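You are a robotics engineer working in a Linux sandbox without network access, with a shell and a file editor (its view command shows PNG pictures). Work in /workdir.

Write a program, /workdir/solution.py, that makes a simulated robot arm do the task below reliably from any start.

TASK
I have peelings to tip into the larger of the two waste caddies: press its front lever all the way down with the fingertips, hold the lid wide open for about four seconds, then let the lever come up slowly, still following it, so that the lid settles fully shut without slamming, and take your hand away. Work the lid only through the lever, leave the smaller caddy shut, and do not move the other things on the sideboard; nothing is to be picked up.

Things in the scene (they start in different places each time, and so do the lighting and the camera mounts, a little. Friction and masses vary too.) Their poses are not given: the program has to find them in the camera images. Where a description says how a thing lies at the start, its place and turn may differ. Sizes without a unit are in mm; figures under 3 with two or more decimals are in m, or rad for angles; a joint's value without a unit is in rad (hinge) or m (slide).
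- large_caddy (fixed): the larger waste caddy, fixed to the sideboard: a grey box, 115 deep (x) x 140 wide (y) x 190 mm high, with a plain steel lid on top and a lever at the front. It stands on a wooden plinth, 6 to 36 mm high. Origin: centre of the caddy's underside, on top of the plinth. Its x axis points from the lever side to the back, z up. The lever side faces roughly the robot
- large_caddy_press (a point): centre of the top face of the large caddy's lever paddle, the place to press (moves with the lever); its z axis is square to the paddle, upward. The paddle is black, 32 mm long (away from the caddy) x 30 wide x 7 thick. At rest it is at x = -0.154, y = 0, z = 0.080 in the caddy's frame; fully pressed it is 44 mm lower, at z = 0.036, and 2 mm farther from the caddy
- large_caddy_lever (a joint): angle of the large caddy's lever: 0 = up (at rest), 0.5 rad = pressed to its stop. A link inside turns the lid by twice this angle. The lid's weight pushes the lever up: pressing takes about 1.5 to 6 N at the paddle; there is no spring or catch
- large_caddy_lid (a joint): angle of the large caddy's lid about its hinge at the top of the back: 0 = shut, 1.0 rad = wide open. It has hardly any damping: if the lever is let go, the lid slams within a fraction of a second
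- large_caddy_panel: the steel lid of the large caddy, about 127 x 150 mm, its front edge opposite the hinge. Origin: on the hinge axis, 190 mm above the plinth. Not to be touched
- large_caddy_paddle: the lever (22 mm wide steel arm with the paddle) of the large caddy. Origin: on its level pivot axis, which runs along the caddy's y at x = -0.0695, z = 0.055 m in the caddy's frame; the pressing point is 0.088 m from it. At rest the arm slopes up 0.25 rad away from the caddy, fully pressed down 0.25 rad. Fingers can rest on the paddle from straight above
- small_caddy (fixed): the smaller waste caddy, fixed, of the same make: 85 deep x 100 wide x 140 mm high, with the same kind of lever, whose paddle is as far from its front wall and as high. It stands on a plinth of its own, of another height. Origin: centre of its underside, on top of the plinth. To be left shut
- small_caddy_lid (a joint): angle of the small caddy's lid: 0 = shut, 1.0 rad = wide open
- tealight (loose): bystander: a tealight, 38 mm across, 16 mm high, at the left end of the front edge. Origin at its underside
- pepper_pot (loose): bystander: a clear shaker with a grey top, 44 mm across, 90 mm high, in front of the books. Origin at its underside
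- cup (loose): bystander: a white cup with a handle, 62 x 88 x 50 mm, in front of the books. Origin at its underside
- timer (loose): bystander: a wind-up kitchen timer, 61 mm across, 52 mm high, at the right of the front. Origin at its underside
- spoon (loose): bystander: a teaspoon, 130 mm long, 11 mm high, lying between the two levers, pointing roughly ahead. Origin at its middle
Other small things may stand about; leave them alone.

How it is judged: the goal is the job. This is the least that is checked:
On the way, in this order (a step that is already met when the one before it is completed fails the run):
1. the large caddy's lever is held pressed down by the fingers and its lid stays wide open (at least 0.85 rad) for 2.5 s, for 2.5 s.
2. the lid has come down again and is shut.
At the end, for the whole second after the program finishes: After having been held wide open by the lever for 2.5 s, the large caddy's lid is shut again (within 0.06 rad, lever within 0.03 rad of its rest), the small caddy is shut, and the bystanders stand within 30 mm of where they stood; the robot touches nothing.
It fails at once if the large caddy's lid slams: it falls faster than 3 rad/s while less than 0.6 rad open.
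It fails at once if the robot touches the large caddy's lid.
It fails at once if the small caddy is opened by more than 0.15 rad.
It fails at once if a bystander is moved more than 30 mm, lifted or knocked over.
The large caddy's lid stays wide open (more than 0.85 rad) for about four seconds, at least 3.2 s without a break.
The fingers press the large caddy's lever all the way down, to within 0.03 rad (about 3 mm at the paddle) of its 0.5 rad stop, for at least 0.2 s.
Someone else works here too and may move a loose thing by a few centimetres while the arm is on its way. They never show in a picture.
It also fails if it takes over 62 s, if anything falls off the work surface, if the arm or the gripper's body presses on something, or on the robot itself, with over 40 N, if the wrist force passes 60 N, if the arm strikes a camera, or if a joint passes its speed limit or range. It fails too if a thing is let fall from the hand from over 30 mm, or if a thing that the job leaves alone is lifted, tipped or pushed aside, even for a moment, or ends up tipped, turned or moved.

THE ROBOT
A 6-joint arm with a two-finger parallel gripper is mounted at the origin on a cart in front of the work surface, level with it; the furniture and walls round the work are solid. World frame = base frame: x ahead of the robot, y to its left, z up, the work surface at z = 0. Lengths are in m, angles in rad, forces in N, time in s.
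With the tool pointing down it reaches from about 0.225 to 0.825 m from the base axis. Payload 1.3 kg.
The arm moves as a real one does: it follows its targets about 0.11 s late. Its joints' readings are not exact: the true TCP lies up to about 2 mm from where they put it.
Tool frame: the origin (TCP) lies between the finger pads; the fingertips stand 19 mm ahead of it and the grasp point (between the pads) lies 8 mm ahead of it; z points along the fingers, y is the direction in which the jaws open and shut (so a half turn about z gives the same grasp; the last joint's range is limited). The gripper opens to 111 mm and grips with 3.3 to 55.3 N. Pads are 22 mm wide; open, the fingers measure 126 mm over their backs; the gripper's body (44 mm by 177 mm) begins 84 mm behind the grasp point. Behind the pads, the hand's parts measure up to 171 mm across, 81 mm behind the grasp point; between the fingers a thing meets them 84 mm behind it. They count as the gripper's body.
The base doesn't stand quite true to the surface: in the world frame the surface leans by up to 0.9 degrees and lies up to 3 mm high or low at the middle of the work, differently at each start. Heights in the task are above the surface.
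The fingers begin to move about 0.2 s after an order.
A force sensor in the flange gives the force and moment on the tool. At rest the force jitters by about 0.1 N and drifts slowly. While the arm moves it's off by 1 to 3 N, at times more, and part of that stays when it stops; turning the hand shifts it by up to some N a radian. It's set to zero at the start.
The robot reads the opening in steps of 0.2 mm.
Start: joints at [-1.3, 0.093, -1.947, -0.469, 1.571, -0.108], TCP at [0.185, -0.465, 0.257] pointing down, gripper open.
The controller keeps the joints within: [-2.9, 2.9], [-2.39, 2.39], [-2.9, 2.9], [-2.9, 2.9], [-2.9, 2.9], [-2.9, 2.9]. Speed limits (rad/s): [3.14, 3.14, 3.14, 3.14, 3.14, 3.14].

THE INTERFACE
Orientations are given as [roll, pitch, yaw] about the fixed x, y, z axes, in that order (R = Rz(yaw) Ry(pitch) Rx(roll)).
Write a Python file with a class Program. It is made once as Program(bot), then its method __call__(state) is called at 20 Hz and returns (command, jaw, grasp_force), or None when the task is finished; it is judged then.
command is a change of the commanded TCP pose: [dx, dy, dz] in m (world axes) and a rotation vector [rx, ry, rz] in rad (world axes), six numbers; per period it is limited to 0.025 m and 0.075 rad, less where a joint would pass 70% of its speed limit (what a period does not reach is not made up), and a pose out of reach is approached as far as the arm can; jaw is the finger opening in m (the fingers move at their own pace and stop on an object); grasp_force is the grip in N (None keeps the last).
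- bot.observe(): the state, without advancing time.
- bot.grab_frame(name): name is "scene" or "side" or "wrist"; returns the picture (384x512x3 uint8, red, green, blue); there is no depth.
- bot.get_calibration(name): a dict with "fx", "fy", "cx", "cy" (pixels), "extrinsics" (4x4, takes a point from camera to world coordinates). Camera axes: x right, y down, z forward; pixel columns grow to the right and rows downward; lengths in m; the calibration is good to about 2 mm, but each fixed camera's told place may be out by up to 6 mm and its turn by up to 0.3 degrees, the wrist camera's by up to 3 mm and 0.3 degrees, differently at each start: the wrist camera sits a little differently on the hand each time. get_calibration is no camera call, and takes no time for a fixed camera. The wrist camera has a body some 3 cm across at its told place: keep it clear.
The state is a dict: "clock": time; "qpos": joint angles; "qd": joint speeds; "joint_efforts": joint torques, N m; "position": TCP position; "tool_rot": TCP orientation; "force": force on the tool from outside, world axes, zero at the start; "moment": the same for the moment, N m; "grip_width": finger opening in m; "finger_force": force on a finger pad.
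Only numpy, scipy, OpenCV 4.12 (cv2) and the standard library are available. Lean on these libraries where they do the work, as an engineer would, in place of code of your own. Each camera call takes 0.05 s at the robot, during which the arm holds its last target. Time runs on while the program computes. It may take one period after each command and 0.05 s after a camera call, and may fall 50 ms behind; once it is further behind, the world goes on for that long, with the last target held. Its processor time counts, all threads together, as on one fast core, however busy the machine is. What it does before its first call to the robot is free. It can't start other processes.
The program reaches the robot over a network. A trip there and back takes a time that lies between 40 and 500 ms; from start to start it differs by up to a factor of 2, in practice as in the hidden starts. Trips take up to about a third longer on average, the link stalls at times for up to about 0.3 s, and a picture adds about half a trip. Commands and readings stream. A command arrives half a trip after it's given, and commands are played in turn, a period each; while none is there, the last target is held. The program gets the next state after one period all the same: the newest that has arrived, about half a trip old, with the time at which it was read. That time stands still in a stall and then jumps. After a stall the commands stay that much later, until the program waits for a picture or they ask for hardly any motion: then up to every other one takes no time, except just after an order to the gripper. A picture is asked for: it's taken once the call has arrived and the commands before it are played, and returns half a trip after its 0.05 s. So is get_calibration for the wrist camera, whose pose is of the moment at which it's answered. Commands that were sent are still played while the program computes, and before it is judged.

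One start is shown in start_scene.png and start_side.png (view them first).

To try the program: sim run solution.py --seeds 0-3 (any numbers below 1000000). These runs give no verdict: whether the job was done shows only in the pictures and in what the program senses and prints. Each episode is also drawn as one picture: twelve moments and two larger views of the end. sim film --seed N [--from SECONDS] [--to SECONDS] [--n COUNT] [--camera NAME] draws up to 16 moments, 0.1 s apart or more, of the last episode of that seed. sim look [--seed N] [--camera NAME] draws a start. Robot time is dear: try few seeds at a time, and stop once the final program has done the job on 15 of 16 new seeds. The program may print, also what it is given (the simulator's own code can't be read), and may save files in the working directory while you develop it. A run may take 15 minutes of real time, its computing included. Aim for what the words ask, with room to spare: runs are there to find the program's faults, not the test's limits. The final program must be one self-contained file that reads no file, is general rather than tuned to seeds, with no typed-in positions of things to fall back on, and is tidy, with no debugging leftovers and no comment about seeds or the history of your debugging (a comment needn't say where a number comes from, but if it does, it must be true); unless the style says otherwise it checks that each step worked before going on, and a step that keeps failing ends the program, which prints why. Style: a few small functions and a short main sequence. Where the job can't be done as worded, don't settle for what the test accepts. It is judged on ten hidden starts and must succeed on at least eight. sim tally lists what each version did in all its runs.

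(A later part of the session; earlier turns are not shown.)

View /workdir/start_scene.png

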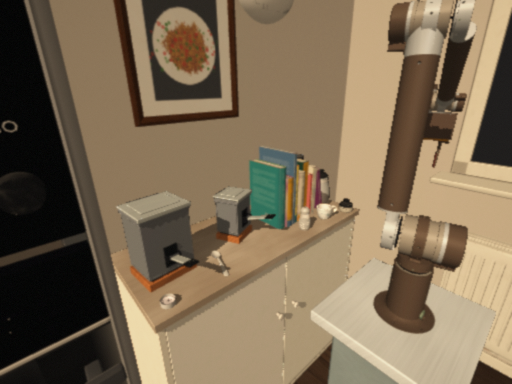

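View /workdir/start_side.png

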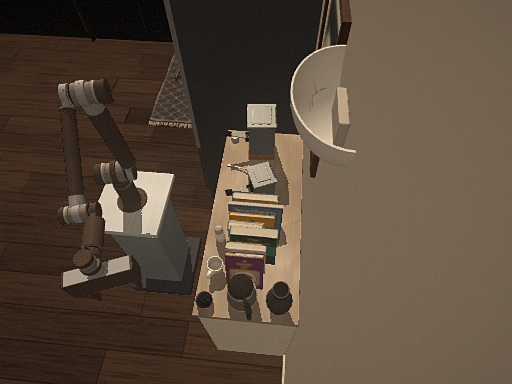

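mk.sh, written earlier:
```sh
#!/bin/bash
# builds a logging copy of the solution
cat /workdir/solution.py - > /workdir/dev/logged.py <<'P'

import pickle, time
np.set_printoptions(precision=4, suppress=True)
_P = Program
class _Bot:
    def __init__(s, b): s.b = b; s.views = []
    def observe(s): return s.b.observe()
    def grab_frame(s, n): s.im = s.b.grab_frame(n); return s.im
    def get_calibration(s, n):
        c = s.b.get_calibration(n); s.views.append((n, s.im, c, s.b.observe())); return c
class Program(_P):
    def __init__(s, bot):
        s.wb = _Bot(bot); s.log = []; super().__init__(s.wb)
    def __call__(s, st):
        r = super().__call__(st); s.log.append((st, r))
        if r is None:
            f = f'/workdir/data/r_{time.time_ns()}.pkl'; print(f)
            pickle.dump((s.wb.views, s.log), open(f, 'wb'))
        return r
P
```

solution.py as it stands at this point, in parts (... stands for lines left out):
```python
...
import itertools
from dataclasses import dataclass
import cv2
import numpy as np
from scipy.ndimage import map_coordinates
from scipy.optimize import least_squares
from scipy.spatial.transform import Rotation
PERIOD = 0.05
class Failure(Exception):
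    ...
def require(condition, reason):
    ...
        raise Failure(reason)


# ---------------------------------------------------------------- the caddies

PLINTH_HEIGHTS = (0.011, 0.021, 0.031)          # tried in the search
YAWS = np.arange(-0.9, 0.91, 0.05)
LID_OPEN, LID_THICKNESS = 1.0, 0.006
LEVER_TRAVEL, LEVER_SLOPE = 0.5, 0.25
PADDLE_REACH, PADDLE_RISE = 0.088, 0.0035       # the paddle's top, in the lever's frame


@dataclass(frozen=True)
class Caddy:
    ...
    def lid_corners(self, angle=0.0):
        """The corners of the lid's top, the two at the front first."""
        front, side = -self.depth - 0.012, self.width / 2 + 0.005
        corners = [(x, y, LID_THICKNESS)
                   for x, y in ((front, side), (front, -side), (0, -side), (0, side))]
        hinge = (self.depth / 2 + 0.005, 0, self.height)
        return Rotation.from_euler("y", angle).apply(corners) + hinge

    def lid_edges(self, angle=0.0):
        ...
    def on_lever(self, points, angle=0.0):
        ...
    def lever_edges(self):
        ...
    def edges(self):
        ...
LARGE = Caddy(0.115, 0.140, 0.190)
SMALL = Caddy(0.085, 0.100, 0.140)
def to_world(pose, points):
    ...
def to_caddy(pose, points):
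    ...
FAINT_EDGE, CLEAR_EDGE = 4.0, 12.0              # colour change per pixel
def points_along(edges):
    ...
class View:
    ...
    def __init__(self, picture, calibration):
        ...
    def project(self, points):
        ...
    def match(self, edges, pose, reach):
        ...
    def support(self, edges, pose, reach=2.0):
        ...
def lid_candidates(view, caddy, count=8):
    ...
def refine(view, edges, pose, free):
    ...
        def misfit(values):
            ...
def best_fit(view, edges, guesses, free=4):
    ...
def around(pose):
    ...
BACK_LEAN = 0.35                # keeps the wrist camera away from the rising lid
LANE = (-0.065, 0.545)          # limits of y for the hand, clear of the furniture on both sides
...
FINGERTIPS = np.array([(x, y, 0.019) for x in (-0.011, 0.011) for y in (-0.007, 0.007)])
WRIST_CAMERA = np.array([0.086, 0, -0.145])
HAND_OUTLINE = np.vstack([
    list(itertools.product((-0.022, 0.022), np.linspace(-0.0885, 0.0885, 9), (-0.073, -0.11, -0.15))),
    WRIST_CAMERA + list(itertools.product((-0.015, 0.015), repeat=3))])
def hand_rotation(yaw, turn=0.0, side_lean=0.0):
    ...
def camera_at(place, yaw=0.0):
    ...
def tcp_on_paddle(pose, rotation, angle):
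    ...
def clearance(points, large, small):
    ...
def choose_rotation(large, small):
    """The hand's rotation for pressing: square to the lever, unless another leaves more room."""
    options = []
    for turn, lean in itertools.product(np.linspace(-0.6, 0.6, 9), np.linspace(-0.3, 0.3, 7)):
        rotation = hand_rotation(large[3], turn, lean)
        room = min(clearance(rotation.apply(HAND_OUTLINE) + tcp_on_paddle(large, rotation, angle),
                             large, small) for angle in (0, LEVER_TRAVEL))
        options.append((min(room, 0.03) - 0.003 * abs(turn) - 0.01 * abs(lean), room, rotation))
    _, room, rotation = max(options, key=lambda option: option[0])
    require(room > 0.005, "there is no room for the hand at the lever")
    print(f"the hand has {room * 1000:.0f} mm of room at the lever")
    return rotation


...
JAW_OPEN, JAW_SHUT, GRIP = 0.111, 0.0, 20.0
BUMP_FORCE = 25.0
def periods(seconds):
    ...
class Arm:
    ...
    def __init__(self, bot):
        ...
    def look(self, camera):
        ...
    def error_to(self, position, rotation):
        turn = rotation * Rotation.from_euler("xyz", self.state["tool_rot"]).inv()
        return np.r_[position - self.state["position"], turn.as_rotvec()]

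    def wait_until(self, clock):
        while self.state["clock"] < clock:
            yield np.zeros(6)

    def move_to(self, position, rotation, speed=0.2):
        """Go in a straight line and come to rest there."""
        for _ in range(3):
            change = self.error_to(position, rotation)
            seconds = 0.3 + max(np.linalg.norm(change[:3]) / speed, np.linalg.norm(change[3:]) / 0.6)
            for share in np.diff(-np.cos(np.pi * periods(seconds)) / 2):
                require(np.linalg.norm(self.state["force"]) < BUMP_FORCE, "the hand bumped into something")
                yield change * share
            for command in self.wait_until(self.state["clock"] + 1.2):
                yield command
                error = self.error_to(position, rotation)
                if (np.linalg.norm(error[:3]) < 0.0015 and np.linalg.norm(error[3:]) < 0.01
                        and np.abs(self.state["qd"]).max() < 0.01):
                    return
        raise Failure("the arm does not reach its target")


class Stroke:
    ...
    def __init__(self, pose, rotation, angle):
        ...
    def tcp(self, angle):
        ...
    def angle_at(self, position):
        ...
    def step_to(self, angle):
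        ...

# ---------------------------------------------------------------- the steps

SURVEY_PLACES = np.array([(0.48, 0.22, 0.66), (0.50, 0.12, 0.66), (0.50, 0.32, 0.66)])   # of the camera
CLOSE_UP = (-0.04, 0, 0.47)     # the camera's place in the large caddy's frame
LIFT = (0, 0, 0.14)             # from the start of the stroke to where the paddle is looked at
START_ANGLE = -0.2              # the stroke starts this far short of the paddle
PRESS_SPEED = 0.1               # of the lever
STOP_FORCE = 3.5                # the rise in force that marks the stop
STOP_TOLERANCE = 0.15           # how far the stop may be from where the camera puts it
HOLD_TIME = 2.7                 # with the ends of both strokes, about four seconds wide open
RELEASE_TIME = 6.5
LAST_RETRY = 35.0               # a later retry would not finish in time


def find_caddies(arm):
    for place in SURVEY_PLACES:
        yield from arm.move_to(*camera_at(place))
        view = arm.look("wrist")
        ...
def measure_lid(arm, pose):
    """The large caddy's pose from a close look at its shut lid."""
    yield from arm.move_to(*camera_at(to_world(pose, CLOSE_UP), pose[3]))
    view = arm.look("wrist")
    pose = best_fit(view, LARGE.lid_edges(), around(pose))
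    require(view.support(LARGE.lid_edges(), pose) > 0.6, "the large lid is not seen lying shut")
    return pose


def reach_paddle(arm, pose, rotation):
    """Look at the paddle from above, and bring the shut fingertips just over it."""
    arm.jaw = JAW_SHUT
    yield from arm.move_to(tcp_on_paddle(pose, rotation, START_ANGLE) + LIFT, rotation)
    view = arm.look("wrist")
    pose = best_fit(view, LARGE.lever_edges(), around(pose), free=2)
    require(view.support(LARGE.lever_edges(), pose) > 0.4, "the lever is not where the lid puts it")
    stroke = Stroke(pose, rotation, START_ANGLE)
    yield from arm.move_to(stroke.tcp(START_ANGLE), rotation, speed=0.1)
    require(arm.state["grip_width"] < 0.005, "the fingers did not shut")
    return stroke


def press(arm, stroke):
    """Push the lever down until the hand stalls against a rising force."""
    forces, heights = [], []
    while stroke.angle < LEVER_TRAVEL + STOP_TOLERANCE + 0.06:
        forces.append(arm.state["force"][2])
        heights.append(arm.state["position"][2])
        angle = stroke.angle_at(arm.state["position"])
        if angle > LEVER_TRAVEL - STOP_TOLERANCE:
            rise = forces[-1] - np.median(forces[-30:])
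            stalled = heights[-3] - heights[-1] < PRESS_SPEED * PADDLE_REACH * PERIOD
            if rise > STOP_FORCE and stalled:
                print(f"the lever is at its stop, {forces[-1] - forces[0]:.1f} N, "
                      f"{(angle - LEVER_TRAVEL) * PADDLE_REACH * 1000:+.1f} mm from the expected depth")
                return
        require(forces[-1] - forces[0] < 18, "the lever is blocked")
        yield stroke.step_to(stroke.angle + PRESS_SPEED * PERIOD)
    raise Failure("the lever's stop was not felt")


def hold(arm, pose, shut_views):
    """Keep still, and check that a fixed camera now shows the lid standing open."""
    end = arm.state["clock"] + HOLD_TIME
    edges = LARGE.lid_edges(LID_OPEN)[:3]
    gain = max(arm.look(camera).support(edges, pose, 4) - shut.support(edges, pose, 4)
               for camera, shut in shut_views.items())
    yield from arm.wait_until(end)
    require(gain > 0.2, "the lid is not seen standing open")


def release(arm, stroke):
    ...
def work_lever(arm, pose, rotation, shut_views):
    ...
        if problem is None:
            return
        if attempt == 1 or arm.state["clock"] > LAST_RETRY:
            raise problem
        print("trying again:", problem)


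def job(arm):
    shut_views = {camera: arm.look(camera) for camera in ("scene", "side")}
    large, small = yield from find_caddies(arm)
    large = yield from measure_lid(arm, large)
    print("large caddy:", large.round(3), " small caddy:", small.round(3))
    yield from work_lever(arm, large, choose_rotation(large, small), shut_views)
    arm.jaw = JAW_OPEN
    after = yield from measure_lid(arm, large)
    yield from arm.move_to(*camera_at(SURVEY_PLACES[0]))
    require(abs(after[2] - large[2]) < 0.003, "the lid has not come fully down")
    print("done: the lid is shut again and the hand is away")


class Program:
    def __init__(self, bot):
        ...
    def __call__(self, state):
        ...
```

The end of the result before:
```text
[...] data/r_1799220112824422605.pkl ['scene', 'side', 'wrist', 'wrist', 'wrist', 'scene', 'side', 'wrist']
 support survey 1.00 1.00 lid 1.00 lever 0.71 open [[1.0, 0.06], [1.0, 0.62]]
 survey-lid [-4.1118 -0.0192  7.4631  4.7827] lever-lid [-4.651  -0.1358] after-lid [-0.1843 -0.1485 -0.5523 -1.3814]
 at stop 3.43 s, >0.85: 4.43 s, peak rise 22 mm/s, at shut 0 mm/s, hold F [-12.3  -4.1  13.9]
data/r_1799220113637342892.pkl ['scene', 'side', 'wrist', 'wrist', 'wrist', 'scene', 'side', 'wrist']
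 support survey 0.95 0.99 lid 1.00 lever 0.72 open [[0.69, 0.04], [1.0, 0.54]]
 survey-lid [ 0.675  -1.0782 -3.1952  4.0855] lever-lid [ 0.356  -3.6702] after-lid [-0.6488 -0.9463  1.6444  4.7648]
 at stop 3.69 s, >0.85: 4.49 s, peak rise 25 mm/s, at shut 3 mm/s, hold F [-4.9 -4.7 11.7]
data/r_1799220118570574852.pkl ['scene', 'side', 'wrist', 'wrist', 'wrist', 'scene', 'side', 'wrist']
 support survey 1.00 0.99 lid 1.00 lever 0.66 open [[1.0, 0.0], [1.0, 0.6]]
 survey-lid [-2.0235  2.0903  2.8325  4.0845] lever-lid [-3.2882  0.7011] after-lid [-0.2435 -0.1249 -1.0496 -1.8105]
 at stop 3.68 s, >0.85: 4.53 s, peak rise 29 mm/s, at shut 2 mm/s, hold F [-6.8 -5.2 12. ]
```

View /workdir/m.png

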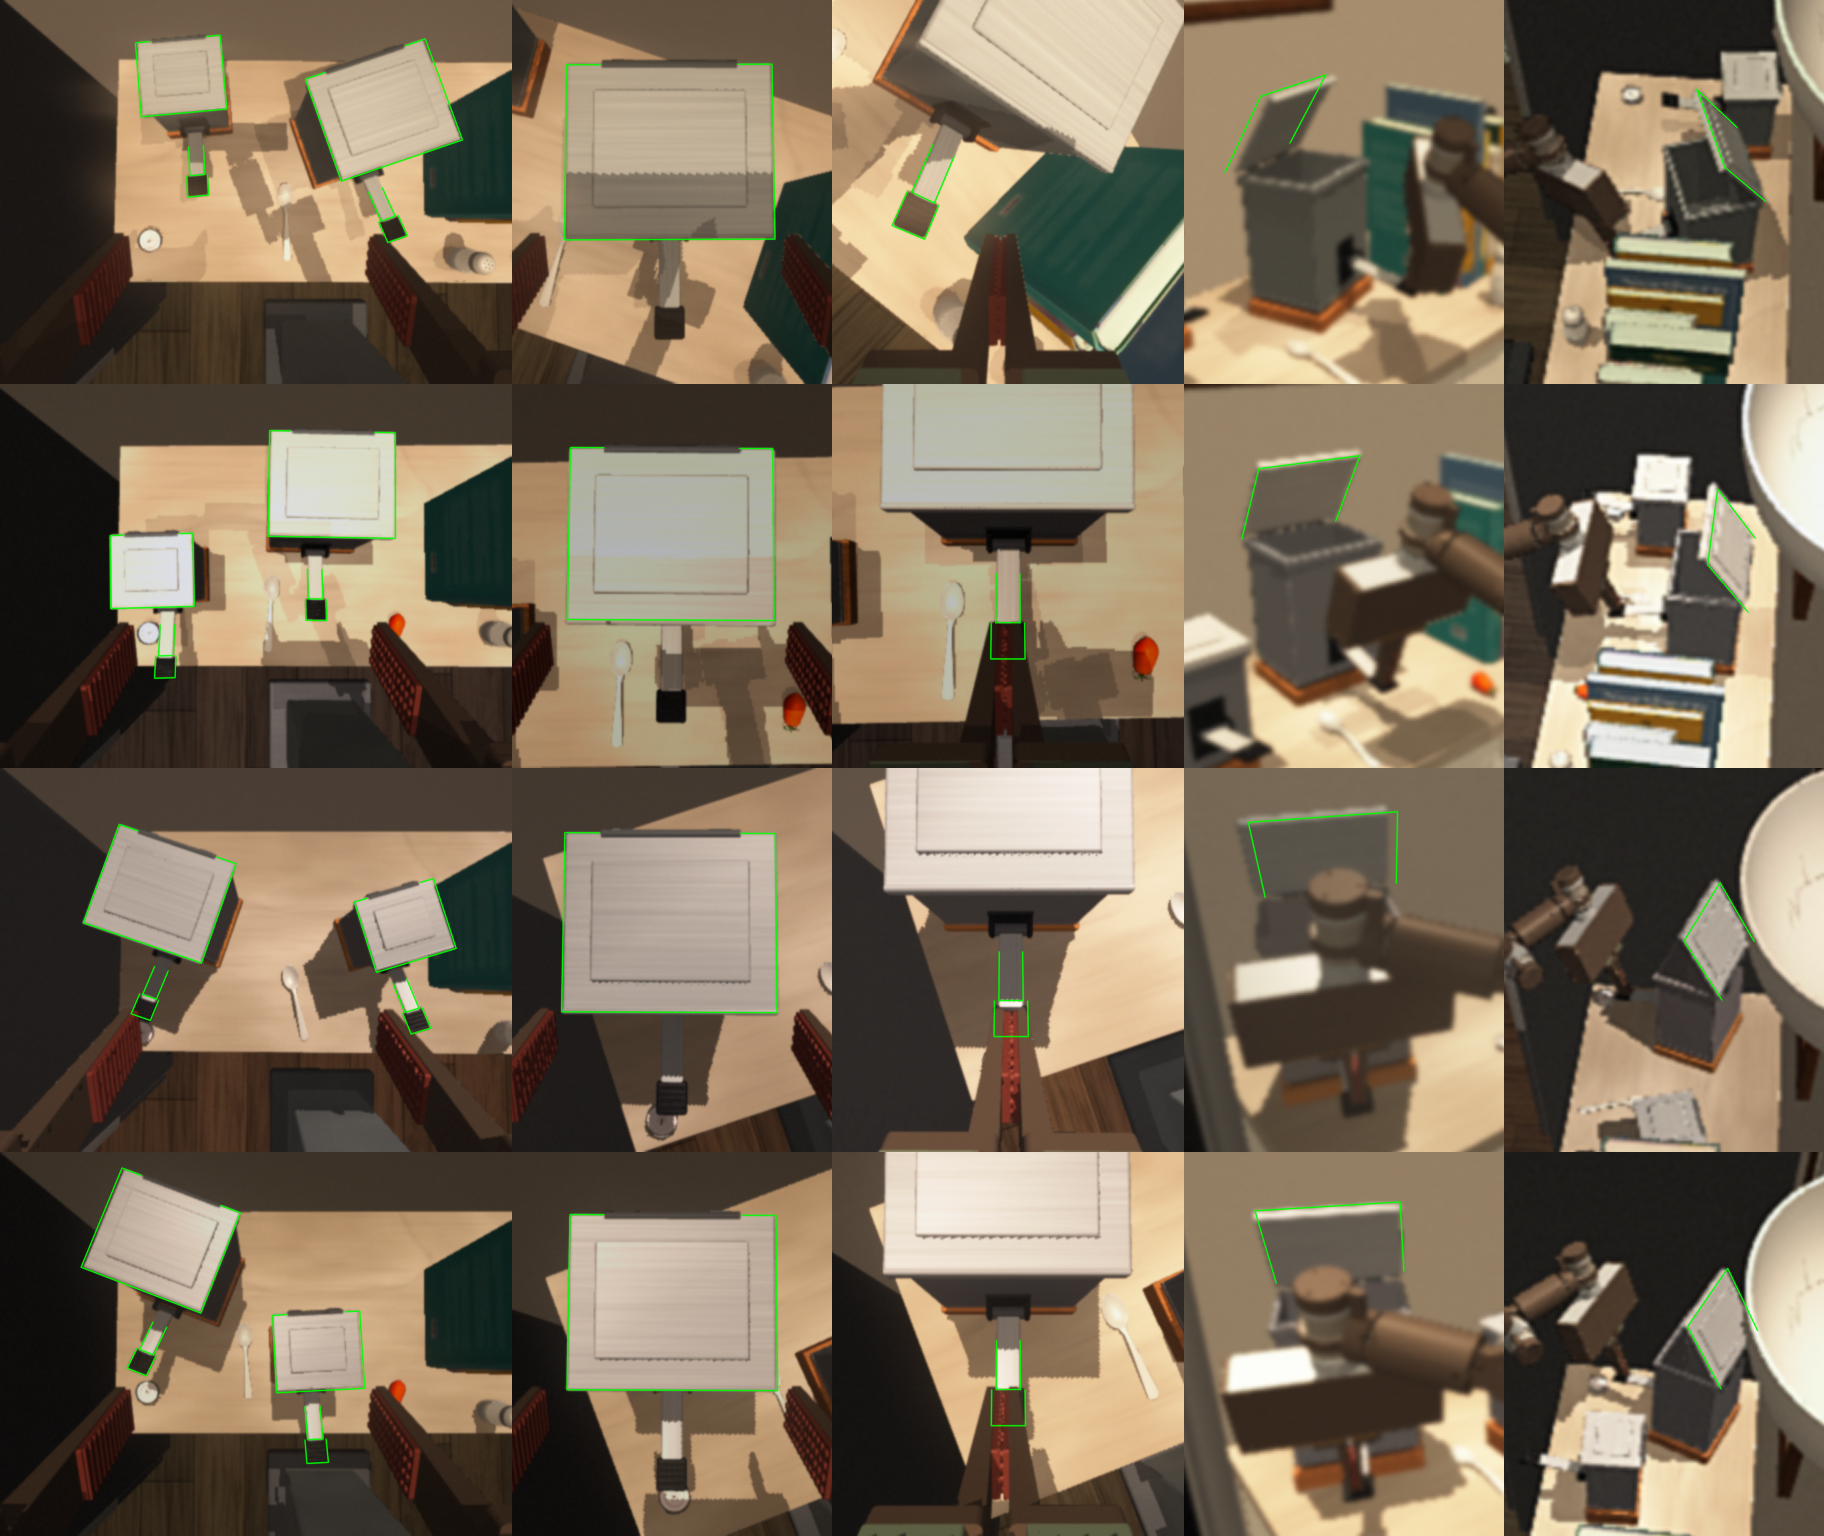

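```bash
cd /workdir; python3 - <<'E'
s=open('solution.py').read()
def rep(a,b):
    global s
    assert s.count(a)==1,a
    s=s.replace(a,b)
rep("LID_OPEN, LID_THICKNESS = 1.0, 0.006","LID_OPEN = 1.0")
rep('''        """The corners of the lid's top, the two at the front first."""''','''        """The corners of the lid's outline, the two at the front first."""''')
rep('''        corners = [(x, y, LID_THICKNESS)
                   for x, y in ((front, side), (front, -side), (0, -side), (0, side))]
        hinge = (self.depth / 2 + 0.005, 0, self.height)''','''        corners = [(front, side, 0), (front, -side, 0), (0, -side, 0), (0, side, 0)]
        hinge = (self.depth / 2 + 0.007, 0, self.height)''')
rep('''    """Look at the paddle from above, and bring the shut fingertips just over it."""
    arm.jaw = JAW_SHUT
''','''    """Look at the paddle between the open fingers, then shut them and bring them just over it."""
    yield from arm.set_jaw(JAW_OPEN)
''')
rep('''    yield from arm.move_to(stroke.tcp(START_ANGLE), rotation, speed=0.1)
    require(arm.state["grip_width"] < 0.005, "the fingers did not shut")
''','''    yield from arm.set_jaw(JAW_SHUT)
    yield from arm.move_to(stroke.tcp(START_ANGLE), rotation, speed=0.1)
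''')
rep('''    def move_to(self''','''    def set_jaw(self, width):
        self.jaw = width
        for command in self.wait_until(self.state["clock"] + 3):
            if abs(self.state["grip_width"] - width) < 0.005:
                return
            yield command
        raise Failure("the fingers do not follow their order")

    def move_to(self''')
rep("LAST_RETRY = 35.0","LAST_RETRY = 33.0")
open('solution.py','w').write(s)
E
dev/mk.sh; mv data/r_* data/old;  sim run dev/logged.py --seeds 112-113; python3 dev/rev.py data/r_*
```

View /workdir/m.png

```bash
cd /workdir; sim film --seed 134 --from 12 --to 30 --n 9 --camera side
```

```text
seed 112: ran (37.95 s, 1.32 s of it while the program computed)
  peaks (forces smoothed over 0.04 s; joint_speed as a share of its limit): {'wrist_N': 17.59, 'joint_speed': 0.28}
  printed:
    large caddy: [ 0.579  0.343  0.026 -0.285]  small caddy: [ 0.462  0.12   0.026 -0.184]
    the hand has 38 mm of room at the lever
    the lever is at its stop, 8.9 N, +2.7 mm from the expected depth
    done: the lid is shut again and the hand is away
    /workdir/data/r_1799220237482139772.pkl
seed 113: ran (37.14 s, 0.82 s of it while the program computed)
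  peaks (forces smoothed over 0.04 s; joint_speed as a share of its limit): {'wrist_N': 16.48, 'joint_speed': 0.28}
  printed:
    large caddy: [ 0.599  0.199  0.014 -0.218]  small caddy: [ 0.519  0.046  0.026 -0.309]
    the hand has 38 mm of room at the lever
    the lever is at its stop, 7.7 N, +0.1 mm from the expected depth
    done: the lid is shut again and the hand is away
    /workdir/data/r_1799220231158525474.pkl
seed 112 drawn, picture: /workdir/pics/film_12_112.png
seed 113 drawn, picture: /workdir/pics/film_12_113.png
2 run
data/r_1799220231158525474.pkl ['scene', 'side', 'wrist', 'wrist', 'wrist', 'scene', 'side', 'wrist']
 support survey 1.00 1.00 lid 1.00 lever 1.00 open [[1.0, 0.02], [1.0, 0.31]]
 survey-lid [-1.1015 -0.2672 -0.2772 -2.6233] lever-lid [-1.2437  1.0349] after-lid [-0.3248  0.6438 -0.3609 -0.5238]
 at stop 3.43 s, >0.85: 4.24 s, peak rise 26 mm/s, at shut 3 mm/s, hold F [-7.5 -2.9 14.3]
data/r_1799220237482139772.pkl ['scene', 'side', 'wrist', 'wrist', 'wrist', 'scene', 'side', 'wrist']
 support survey 0.98 1.00 lid 1.00 lever 1.00 open [[1.0, 0.02], [1.0, 0.54]]
 survey-lid [ 0.0871  1.0628 -2.386   0.9104] lever-lid [ 1.523  -1.8973] after-lid [ 0.1675 -0.0961 -0.5943 -6.9552]
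 at stop 3.63 s, >0.85: 4.43 s, peak rise 30 mm/s, at shut 9 mm/s, hold F [-8.4 -7.3 13.4]
```

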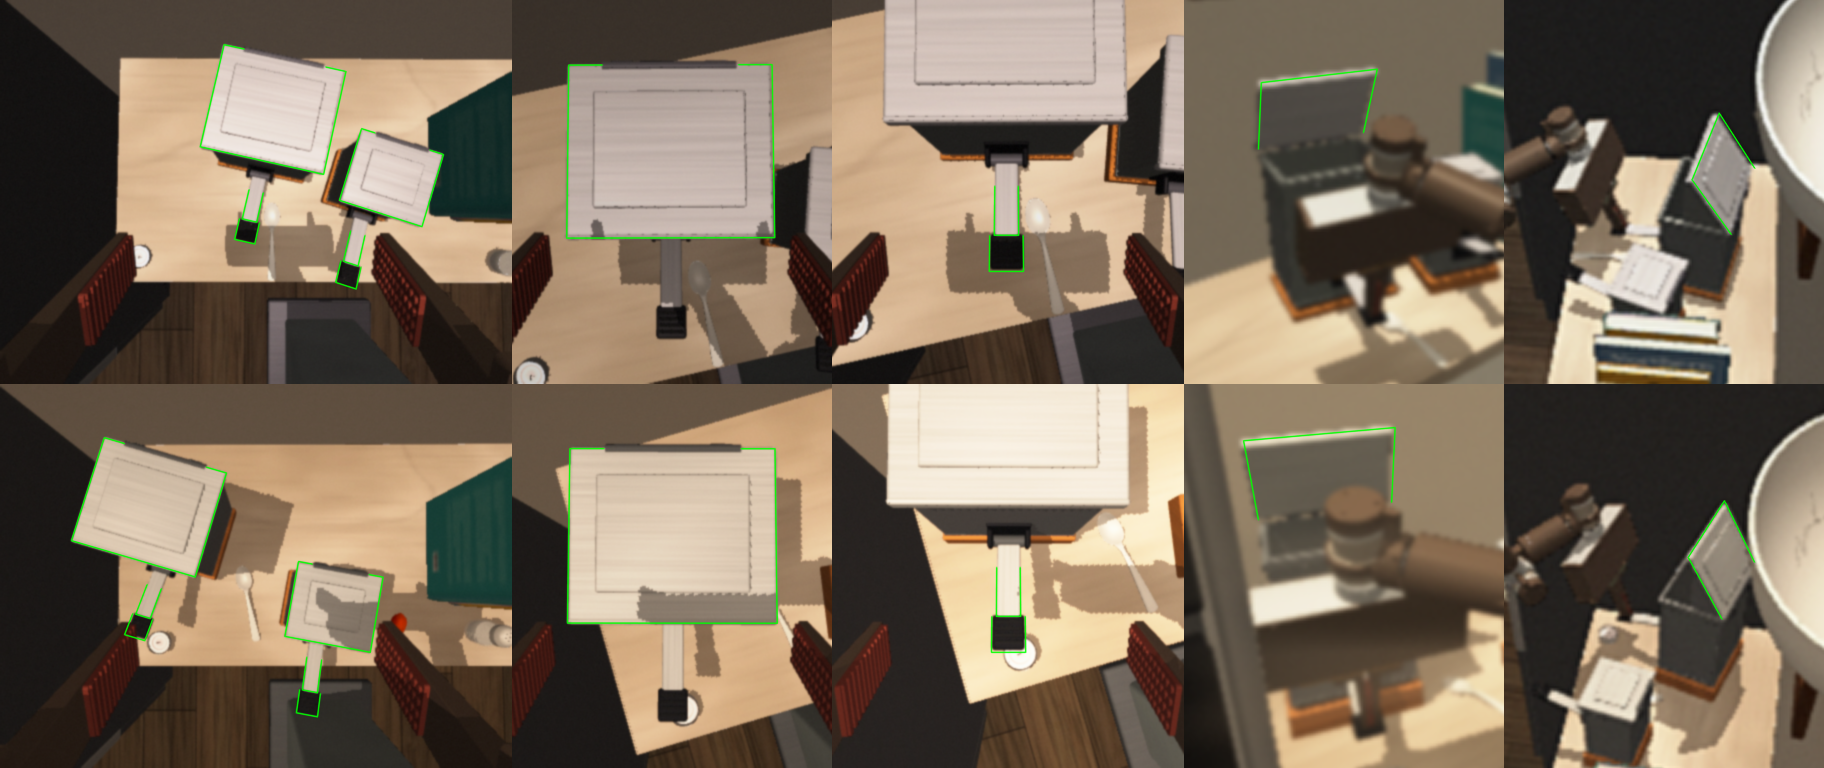

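```text
picture: /workdir/pics/part_0_134.png
```

View /workdir/pics/part_0_134.png

```bash
cd /workdir; sim run solution.py --seeds 5000-5003
```

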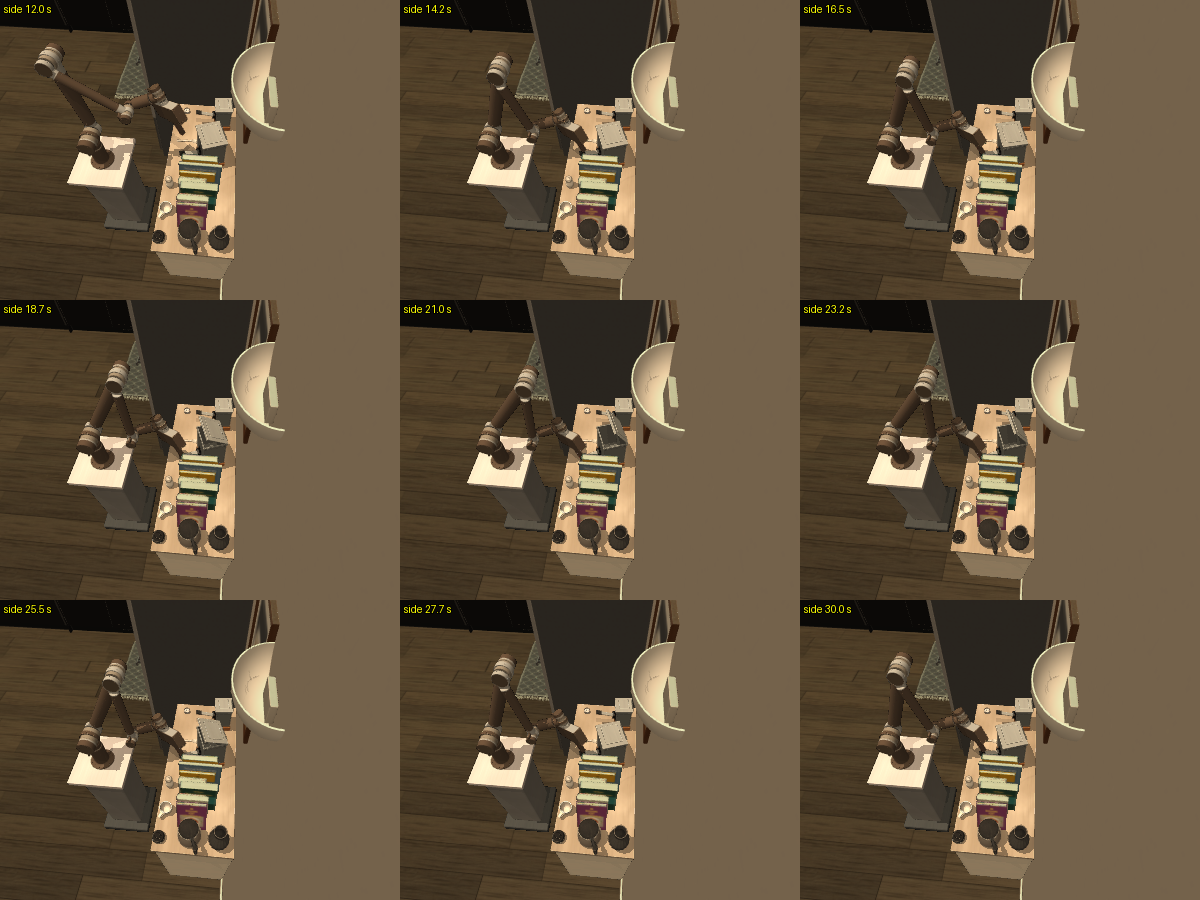

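```text
seed 5000: ran (37.72 s, 1.22 s of it while the program computed)
  peaks (forces smoothed over 0.04 s; joint_speed as a share of its limit): {'wrist_N': 17.49, 'joint_speed': 0.28}
  printed:
    large caddy: [ 0.595  0.13   0.028 -0.255]  small caddy: [ 0.576  0.308  0.018 -0.251]
    the hand has 38 mm of room at the lever
    the lever is at its stop, 6.6 N, -0.7 mm from the expected depth
    done: the lid is shut again and the hand is away
seed 5001: ran (36.99 s, 1.27 s of it while the program computed)
  peaks (forces smoothed over 0.04 s; joint_speed as a share of its limit): {'wrist_N': 31.14, 'joint_speed': 0.29}
  printed:
    large caddy: [0.61  0.119 0.003 0.159]  small caddy: [ 0.591  0.334  0.027 -0.122]
    the hand has 38 mm of room at the lever
    the lever is at its stop, 6.0 N, -4.1 mm from the expected depth
    stopped: the lid has not come fully down
seed 5002: ran (35.91 s, 1.13 s of it while the program computed)
  peaks (forces smoothed over 0.04 s; joint_speed as a share of its limit): {'wrist_N': 16.31, 'joint_speed': 0.28}
  printed:
    large caddy: [ 0.597  0.347  0.014 -0.219]  small caddy: [ 0.526  0.118  0.014 -0.095]
    the hand has 38 mm of room at the lever
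    the lever is at its stop, 8.2 N, -3.2 mm from the expected depth
    done: the lid is shut again and the hand is away
seed 5003: ran (37.41 s, 1.2 s of it while the program computed)
  peaks (forces smoothed over 0.04 s; joint_speed as a share of its limit): {'wrist_N': 15.39, 'joint_speed': 0.28}
  printed:
    large caddy: [ 0.544  0.344  0.018 -0.072]  small caddy: [0.603 0.081 0.022 0.077]
    the hand has 38 mm of room at the lever
    the lever is at its stop, 6.6 N, -1.1 mm from the expected depth
    done: the lid is shut again and the hand is away
seed 5000 drawn, picture: /workdir/pics/film_16_5000.png
seed 5001 drawn, picture: /workdir/pics/film_16_5001.png
seed 5002 drawn, picture: /workdir/pics/film_16_5002.png
seed 5003 drawn, picture: /workdir/pics/film_16_5003.png
4 run
```

```bash
cd /workdir; cp pics/film_16_5001.png f.png; mv data/r_* data/old; sim run dev/logged.py --seeds 5001; python3 dev/rev.py data/r_*; python3 - <<'E'
import pickle,glob,numpy as np
np.set_printoptions(precision=2,suppress=True,linewidth=200)
V,L=pickle.load(open(glob.glob('data/r_*')[0],'rb'))
for i,(st,r) in enumerate(L):
    if r is not None and 14<st['clock']<26 and (np.linalg.norm(st['force'])>6 and abs(r[0][2])>0 or i%8==0): print(round(st['clock'],2),(st['position']*1000).round(1),st['force'].round(1),round(r[0][2]*1000,2))
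for f in sorted(glob.glob('data/old/r_*')):
    V,L=pickle.load(open(f,'rb')); s=min((st for st,r in L),key=lambda s:s['position'][2]); print(s['position'],s['qpos'])
E
```

View /workdir/f.png

View /workdir/m.png

```text
seed 5001: ran (36.74 s, 1.06 s of it while the program computed)
  peaks (forces smoothed over 0.04 s; joint_speed as a share of its limit): {'wrist_N': 33.19, 'joint_speed': 0.29}
  printed:
    large caddy: [0.61  0.119 0.003 0.16 ]  small caddy: [ 0.591  0.334  0.027 -0.122]
    the hand has 38 mm of room at the lever
    the lever is at its stop, 7.1 N, -4.4 mm from the expected depth
    stopped: the lid has not come fully down
    /workdir/data/r_1799220414481253844.pkl
seed 5001 drawn, picture: /workdir/pics/film_17_5001.png
1 run
data/r_1799220414481253844.pkl ['scene', 'side', 'wrist', 'wrist', 'wrist', 'scene', 'side', 'wrist']
 support survey 1.00 1.00 lid 0.97 lever 1.00 open [[1.0, 0.06], [1.0, 0.81]]
 survey-lid [ -1.9871  -1.0746   2.502  -10.4052] lever-lid [-1.1193  0.8978] after-lid [-1.4468 -0.8614  4.4174  5.4394]
 at stop 3.42 s, >0.85: 4.52 s, peak rise 28 mm/s, at shut 8 mm/s, hold F [-23.5  -2.6  23.2]
14.3 [464.3  96.  122.8] [0.  3.1 0.9] -0.4
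14.7 [462.8  96.3 120.2] [-0.3  2.8  0.8] -0.41
15.1 [461.1  96.1 117. ] [-0.3  2.9  1.1] -0.42
15.5 [459.5  96.  113.6] [-0.1  3.2  0.6] -0.43
15.9 [458.5  95.9 110.8] [-0.9  3.   2.8] -0.43
16.0 [458.4  95.9 110.6] [-1.9  2.7  5.1] -0.44
16.05 [458.4  95.9 110.5] [-2.5  2.7  6.6] -0.44
16.1 [458.4  95.9 110.3] [-2.9  2.3  6.6] -0.44
16.15 [458.2  95.9 109.8] [-2.4  2.4  6.1] -0.44
16.2 [458.1  95.9 109.4] [-2.4  2.5  6.4] -0.44
16.25 [458.   95.9 109. ] [-2.1  2.4  6.7] -0.44
16.3 [457.9  95.9 108.6] [-2.1  2.4  6.6] -0.44
16.35 [457.7  95.9 108.1] [-2.   2.5  6.3] -0.44
16.4 [457.6  95.8 107.7] [-2.3  2.5  6.1] -0.44
16.45 [457.5  95.8 107.3] [-2.4  2.3  6.2] -0.44
16.5 [457.4  95.8 106.8] [-2.1  2.5  6.4] -0.44
16.55 [457.3  95.8 106.4] [-1.9  2.5  6.4] -0.45
16.6 [457.2  95.8 106. ] [-1.8  2.8  6.3] -0.45
16.65 [457.1  95.8 105.6] [-1.5  2.6  6.2] -0.45
16.7 [456.9  95.8 105.1] [-1.7  2.9  6.2] -0.45
16.75 [456.8  95.8 104.7] [-1.5  2.9  6. ] -0.45
16.8 [456.7  95.8 104.3] [-1.8  3.1  5.8] -0.45
16.85 [456.7  95.7 103.9] [-1.4  3.2  5.6] -0.45
16.9 [456.5  95.7 103.4] [-1.4  3.   5.8] -0.45
16.95 [456.5  95.7 103. ] [-1.3  2.9  6. ] -0.45
17.0 [456.4  95.7 102.5] [-1.   3.1  5.8] -0.45
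17.05 [456.3  95.7 102.1] [-1.1  2.8  6. ] -0.45
17.1 [456.2  95.7 101.7] [-1.1  2.9  5.9] -0.45
17.15 [456.1  95.7 101.2] [-0.9  2.9  5.7] -0.45
17.2 [456.   95.7 100.8] [-0.4  3.1  5.7] -0.45
17.25 [455.9  95.7 100.4] [-0.5  3.   5.8] -0.45
17.3 [455.8  95.7  99.9] [-0.4  3.   5.9] -0.46
17.35 [455.7  95.7  99.4] [-0.2  3.   5.5] -0.46
17.4 [455.6  95.6  98.8] [0.3 2.9 5.3] -0.46
17.45 [455.5  95.6  98.2] [1.  3.2 5. ] -0.46
17.5 [455.4  95.6  97.6] [1.  3.4 5.3] -0.46
17.55 [455.3  95.6  97.1] [1.9 2.9 5.5] -0.46
17.6 [455.2  95.6  96.5] [2.4 2.9 5.7] -0.46
17.65 [455.1  95.5  96. ] [2.8 3.  5.2] -0.46
17.7 [455.   95.5  95.4] [3.2 3.3 5.1] -0.46
17.75 [454.9  95.5  94.9] [3.9 3.1 5.1] -0.46
17.8 [454.8  95.5  94.4] [4.  3.2 5.2] -0.46
17.85 [454.6  95.5  93.9] [4.2 3.1 5.1] -0.46
17.9 [454.6  95.4  93.3] [4.1 3.3 5. ] -0.46
17.95 [454.6  95.4  92.8] [3.6 3.6 5.3] -0.46
18.0 [454.5  95.4  92.3] [3.9 3.8 5.1] -0.46
18.05 [454.5  95.4  91.8] [4.2 4.  5.1] -0.46
18.1 [454.5  95.3  91.4] [3.8 3.9 5.5] -0.46
18.15 [454.4  95.4  90.9] [3.8 3.7 5. ] -0.46
18.2 [454.4  95.4  90.5] [4.  3.9 5. ] -0.46
18.25 [454.4  95.4  90. ] [3.9 4.1 5. ] -0.46
18.3 [454.3  95.3  89.5] [4.2 4.3 5.3] -0.46
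18.35 [453.9  95.3  88.9] [3.8 4.4 5.4] -0.46
18.4 [453.3  95.1  88. ] [3.5 4.2 5.2] -0.46
18.45 [452.8  94.9  87.3] [3.7 4.1 4.8] -0.46
18.5 [452.3  94.8  86.6] [3.5 3.7 4.7] -0.46
18.55 [451.7  94.7  85.8] [3.7 3.8 4.7] -0.47
18.6 [451.1  94.5  85. ] [4.1 3.7 4.8] -0.47
18.65 [450.3  94.3  84.2] [3.6 3.6 5. ] -0.47
18.7 [449.6  94.2  83.2] [3.  3.6 4.4] -0.47
18.75 [449.7  94.2  82.7] [2.7 3.4 4.3] -0.47
19.1 [449.9  94.2  79.7] [0.4 3.4 4.3] -0.47
19.5 [450.3  94.3  76.1] [-2.   3.3  3.5] -0.47
19.7 [450.6  94.4  74.4] [-3.5  3.4  3.6] -0.47
19.75 [450.7  94.4  74. ] [-3.7  3.1  3.7] -0.47
19.85 [451.   94.4  73.2] [-4.2  3.1  4. ] -0.47
19.9 [451.1  94.5  72.8] [-4.   3.2  4.1] -0.47
20.05 [451.7  94.5  71.8] [-3.9  3.2  3.6] -0.47
20.1 [451.8  94.5  71.4] [-4.   3.   3.7] -0.47
20.15 [451.9  94.6  71. ] [-4.3  2.9  3.6] -0.47
20.3 [452.3  94.6  69.8] [-4.3  2.7  3.1] -0.46
20.7 [452.8  94.7  67.1] [-3.6  3.   3. ] -0.46
20.8 [452.8  94.7  67. ] [-4.   3.3  3.3] -0.46
21.1 [453.2  94.8  64.5] [-3.2  3.5  2.7] -0.46
21.15 [453.3  94.8  64.4] [-5.1  3.2  5.1] -0.46
22.02 [453.4  94.9  64. ] [-23.4   0.7  24.1] 0.0
22.42 [453.4  94.9  64. ] [-23.5   0.6  24.2] 0.0
22.82 [453.4  94.9  64. ] [-23.5   0.6  24.2] 0.0
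23.22 [453.4  94.9  64. ] [-23.6   0.6  24.2] 0.0
23.62 [453.4  94.9  64. ] [-23.6   0.7  24.1] 0.0
23.92 [453.4  94.9  64. ] [-23.5   0.7  24.2] 0.77
23.97 [453.4  94.9  64. ] [-23.4   0.6  24. ] 0.77
24.02 [453.4  94.8  64. ] [-23.5   0.6  24.1] 0.77
24.07 [453.4  94.8  64. ] [-23.4   0.6  24. ] 0.77
24.12 [453.4  94.9  64. ] [-23.4   0.8  24.1] 0.77
24.17 [453.4  94.9  64. ] [-23.1   0.8  24.5] 0.77
24.22 [453.4  94.9  64. ] [-20.6   0.8  22.1] 0.77
24.27 [453.4  94.8  64.1] [-17.7   1.5  18.7] 0.78
24.32 [453.4  94.8  64.2] [-14.7   1.8  15.5] 0.78
24.37 [453.3  94.8  64.2] [-11.4   2.   12. ] 0.77
24.42 [453.3  94.8  64.3] [-8.2  2.5  8.7] 0.77
24.47 [453.3  94.8  64.4] [-4.9  2.5  5.4] 0.77
24.82 [453.4  94.4  71. ] [-3.8  2.6  3.3] 0.76
24.92 [453.5  94.4  73.3] [-4.1  3.2  3.4] 0.76
25.22 [453.2  94.2  78.6] [-3.1  2.4  3.6] 0.74
25.62 [452.9  94.2  84.3] [-1.   2.6  4.5] 0.71
25.92 [452.8  94.1  88.4] [1.7 3.5 4.9] 0.68
25.97 [452.8  94.1  89.1] [2.4 3.5 4.8] 0.68
[0.46 0.07 0.08] [-0.03  0.54 -2.5  -1.8   1.7  -0.67]
[0.41 0.42 0.09] [ 0.82  0.57 -1.97 -1.05  1.24  1.78]
[0.44 0.02 0.08] [ 0.01  0.66 -2.6  -2.11  1.39 -0.92]
[0.45 0.13 0.07] [ 0.21  0.6  -2.49 -1.86  1.49  0.21]
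[0.43 0.38 0.07] [ 0.74  0.62 -2.06 -1.27  1.27  1.06]
[0.47 0.39 0.08] [ 0.7   0.65 -1.95 -1.2   1.27  1.05]
[0.44 0.23 0.07] [ 0.47  0.58 -2.35 -1.64  1.35  0.64]
[0.43 0.39 0.08] [ 0.75  0.61 -2.07 -1.29  1.27  1.  ]
```

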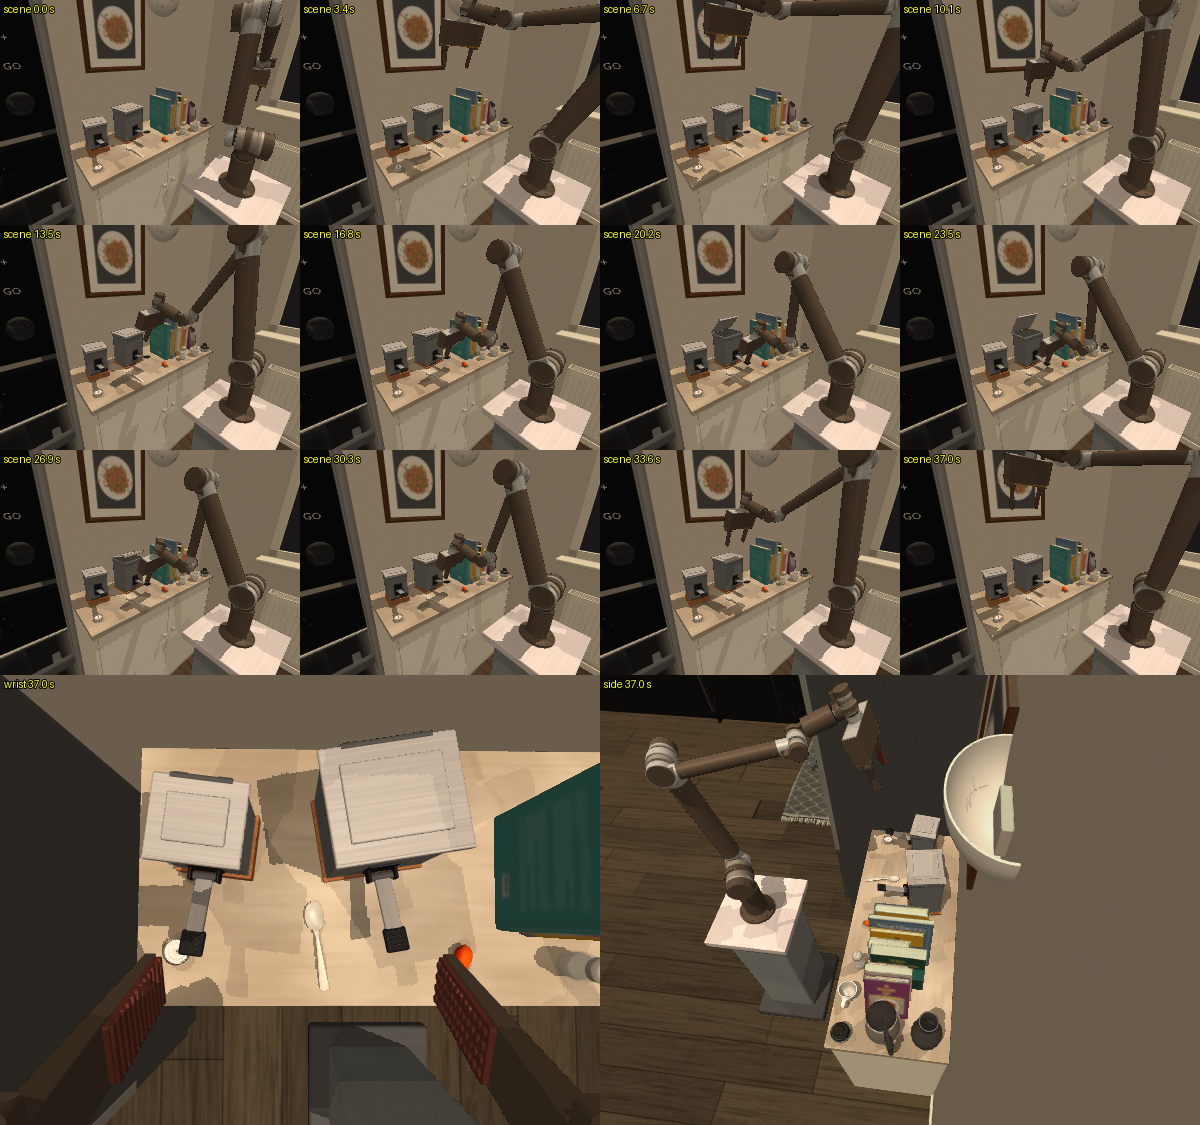

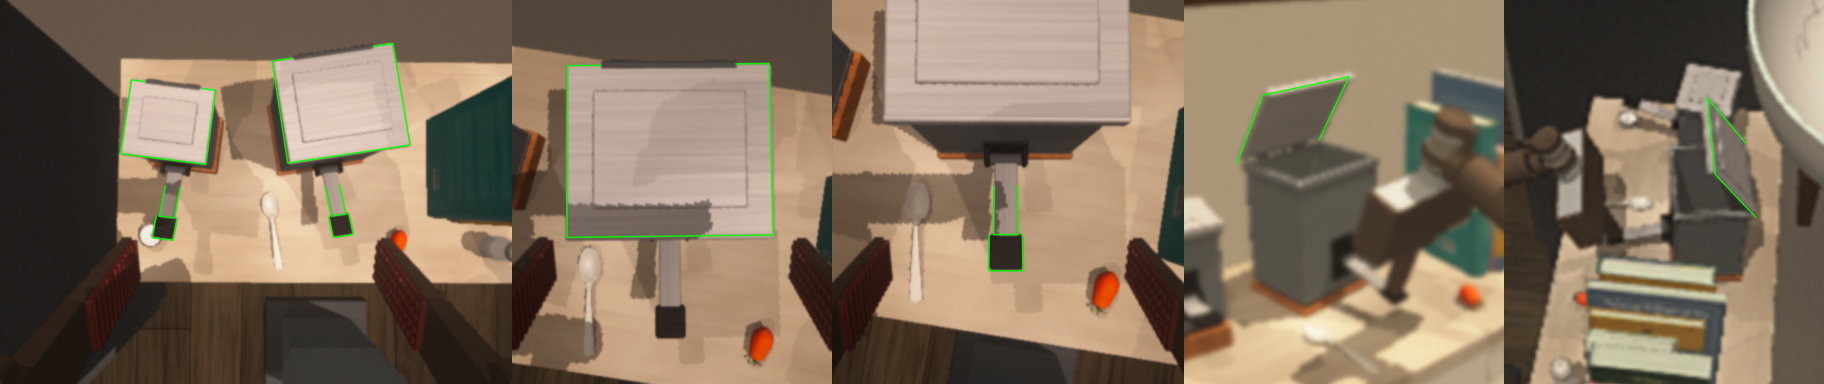

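```bash
cd /workdir; cat > dev/kin.py <<'E'
import sys; sys.path.insert(0,'/workdir')
from solution import *
import pickle,glob
np.set_printoptions(precision=3,suppress=True,linewidth=200)
S=[st for f in glob.glob('data/old/r_*')[:5] for st,r in pickle.load(open(f,'rb'))[1][::10]]
Q=np.array([s['qpos'] for s in S]);P=np.array([s['position'] for s in S]);R=Rotation.from_euler('xyz',[s['tool_rot'] for s in S])
def chain(q,z,g):
    d1,a,b,c,off,d6,e=g; q1,q2,q3,q4=q[:4]
    u=np.array([np.cos(q1),np.sin(q1),0]);w=np.array([-np.sin(q1),np.cos(q1),0]);k=np.array([0,0,1.])
    D=lambda t:u*np.sin(t)+k*np.cos(t)
    sh=k*d1+e*u; el=sh+a*D(q2); j4=el+b*D(q2-q3); j5=j4+c*D(q2-q3+q4)+off*w
    return sh,el,j4,j5,j5+d6*z
r=least_squares(lambda g:np.concatenate([chain(q,z,g)[-1]-p for q,z,p in zip(Q,R.apply([0,0,1]),P)]),[.2,.4,.4,.1,.05,.2,0]);g=r.x;print(g,abs(r.fun).max())
for L,Sm in [([.599,.073,.014,.333],[.652,.316,.024,.09]),([.54,.1,.006,0],[.6,.35,.02,0]),([.54,.07,.006,.3],[.6,.35,.02,0]),([.52,.1,.006,.2],[.6,.35,.02,0]),([.54,.12,.006,.55],[.6,.35,.02,0]),([.58,.07,.006,.5],[.6,.35,.02,0])]:
    L=np.array(L)
    try: rot=choose_rotation(L,np.array(Sm))
    except Failure as e: print(L,e); continue
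    p=tcp_on_paddle(L,rot,.5);z=rot.apply([0,0,1])
    def f(q):
        c=chain(q,z,g); u=np.array([np.cos(q[0]),np.sin(q[0]),0]); t=q[1]-q[2]+q[3]
        return np.r_[c[-1]-p,(u*np.sin(t)+[0,0,np.cos(t)])@z]
    q=least_squares(f,[0,.6,-2.5,-1.9]).x;c=chain(q,z,g);print(L,q,'j4',c[2],'j5',c[3])
E
python3 dev/kin.py
```

```text
[0.206 0.411 0.337 0.158 0.054 0.205 0.   ] 1.7911783167789963e-11
the hand has 30 mm of room at the lever
[0.599 0.073 0.014 0.333] [ 0.013  0.681 -2.577 -2.11 ] j4 [0.219 0.003 0.19 ] j5 [0.363 0.058 0.255]
the hand has 38 mm of room at the lever
[0.54  0.1   0.006 0.   ] [ 0.145  0.662 -2.711 -2.149] j4 [0.173 0.025 0.202] j5 [0.313 0.1   0.255]
the hand has 32 mm of room at the lever
[0.54  0.07  0.006 0.3  ] [ 0.031  0.796 -2.75  -2.389] j4 [0.16  0.005 0.183] j5 [0.304 0.063 0.247]
the hand has 33 mm of room at the lever
[0.52  0.1   0.006 0.2  ] [ 0.004  0.709 -2.793 -2.275] j4 [0.148 0.001 0.202] j5 [0.297 0.055 0.255]
the hand has 34 mm of room at the lever
[0.54  0.12  0.006 0.55 ] [-0.094  0.658 -2.697 -2.126] j4 [ 0.179 -0.017  0.201] j5 [0.332 0.023 0.254]
the hand has 6 mm of room at the lever
[0.58  0.07  0.006 0.5  ] [-0.107  0.752 -2.619 -2.254] j4 [ 0.203 -0.022  0.178] j5 [0.35  0.016 0.247]
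```

```bash
cd /workdir; python3 - <<'E'
s=open('solution.py').read()
def rep(a,b):
    global s
    assert s.count(a)==1,a
    s=s.replace(a,b)
rep("np.linspace(-0.6, 0.6, 9)","np.linspace(-0.9, 0.9, 13)")
rep("PRESS_SPEED = 0.1               # of the lever","PRESS_SPEED, FEEL_SPEED = 0.13, 0.06            # of the lever: at first, and near the stop")
rep("HOLD_TIME = 2.7 ","HOLD_TIME = 2.4 ")
a=s.index("def press(");b=s.index("def hold(")
s=s[:a]+'''def press(arm, stroke):
    """Push the lever down until the hand stalls against a rising force.
    Each step waits for a fresh reading, so that the hand never presses on unfelt."""
    forces, heights = [], []
    near_stop = LEVER_TRAVEL - STOP_TOLERANCE
    while stroke.angle < LEVER_TRAVEL + STOP_TOLERANCE + 0.04:
        clock = arm.state["clock"]
        forces.append(arm.state["force"][2])
        heights.append(arm.state["position"][2])
        angle = stroke.angle_at(arm.state["position"])
        if angle > near_stop:
            rise = forces[-1] - np.median(forces[-30:])
            stalled = heights[-3] - heights[-1] < FEEL_SPEED * PADDLE_REACH * PERIOD
            if rise > STOP_FORCE and stalled:
                print(f"the lever is at its stop, {forces[-1] - forces[0]:.1f} N, "
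                      f"{(angle - LEVER_TRAVEL) * PADDLE_REACH * 1000:+.1f} mm from the expected depth")
                return
        require(forces[-1] - forces[0] < BLOCKED_FORCE, "the lever is blocked")
        speed = PRESS_SPEED if stroke.angle < near_stop else FEEL_SPEED
        yield stroke.step_to(stroke.angle + speed * PERIOD)
        yield from arm.wait_until(clock + PERIOD / 10)
    raise Failure("the lever's stop was not felt")


'''+s[b:]
rep("STOP_TOLERANCE = 0.15 ","BLOCKED_FORCE = 15.0\nSTOP_TOLERANCE = 0.15 ")
rep('''def job(arm):''','''def withdraw(arm, pose, shut_view):
    """Take the hand away, and check that the lid's front edge is back where it was."""
    yield from arm.move_to(*camera_at(SURVEY_PLACES[0]))
    front = LARGE.lid_edges()[:1]
    before, _, _ = shut_view.match(front, pose, 4)
    after, _, merit = arm.look("scene").match(front, pose, 4)
    back = (merit > 0) & (np.linalg.norm(after - before, axis=-1) < 1.2)
    require(back.mean() > 0.5, "the lid is not seen fully shut")


def job(arm):''')
rep('''    arm.jaw = JAW_OPEN
    after = yield from measure_lid(arm, large)
    yield from arm.move_to(*camera_at(SURVEY_PLACES[0]))
    require(abs(after[2] - large[2]) < 0.003, "the lid has not come fully down")
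''','''    yield from withdraw(arm, large, shut_views["scene"])
''')
rep('''the large lid is not seen lying shut''','''the large lid is not seen in the close-up''')
open('solution.py','w').write(s)
E
dev/mk.sh; sed -i 's/; a=best_fit(W\[-1\].*$//; s/,.after-lid.,(a-p)\*1000//' dev/rev.py; mv data/r_* data/old; sim run dev/logged.py --seeds 5001; python3 dev/rev.py data/r_*
python3 - <<'E'
# does the shut check tell a slightly open lid from a shut one?
from solution import *
import pickle,glob
V,L=pickle.load(open(glob.glob('data/r_*')[0],'rb'));W=[View(v[1],v[2]) for v in V];p=np.array([.61,.119,.003,.16]);f=LARGE.lid_edges()[:1]
for i in (-1,5):
    b=W[0].match(f,p,4)[0];a,_,m=W[i].match(f,p,4);print(i,((m>0)&(np.linalg.norm(a-b,axis=-1)<1.2)).mean())
print('px per 0.06 rad',np.linalg.norm(W[0].project(to_world(p,LARGE.lid_edges(.06)[0]))-W[0].project(to_world(p,f[0])),axis=1))
E
```

```text
seed 5001: ran (34.24 s, 0.68 s of it while the program computed)
  peaks (forces smoothed over 0.04 s; joint_speed as a share of its limit): {'wrist_N': 14.34, 'joint_speed': 0.29}
  printed:
    large caddy: [0.61  0.119 0.003 0.16 ]  small caddy: [ 0.591  0.334  0.027 -0.122]
    the hand has 38 mm of room at the lever
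    the lever is at its stop, 6.9 N, -4.5 mm from the expected depth
    done: the lid is shut again and the hand is away
    /workdir/data/r_1799220543488006345.pkl
seed 5001 drawn, picture: /workdir/pics/film_18_5001.png
1 run
data/r_1799220543488006345.pkl ['scene', 'side', 'wrist', 'wrist', 'wrist', 'scene', 'side', 'scene']
 support survey 1.00 1.00 lid 0.97 lever 1.00 open [[1.0, 0.06], [1.0, 0.81]]
 survey-lid [ -2.0137  -1.0468   2.4901 -10.612 ] lever-lid [-1.0445  0.981 ]
 at stop 3.16 s, >0.85: 4.66 s, peak rise 28 mm/s, at shut 6 mm/s, hold F [-9.6  0.1 10.2]
-1 1.0
5 0.0625
px per 0.06 rad [2.31585466 2.08172102]
```

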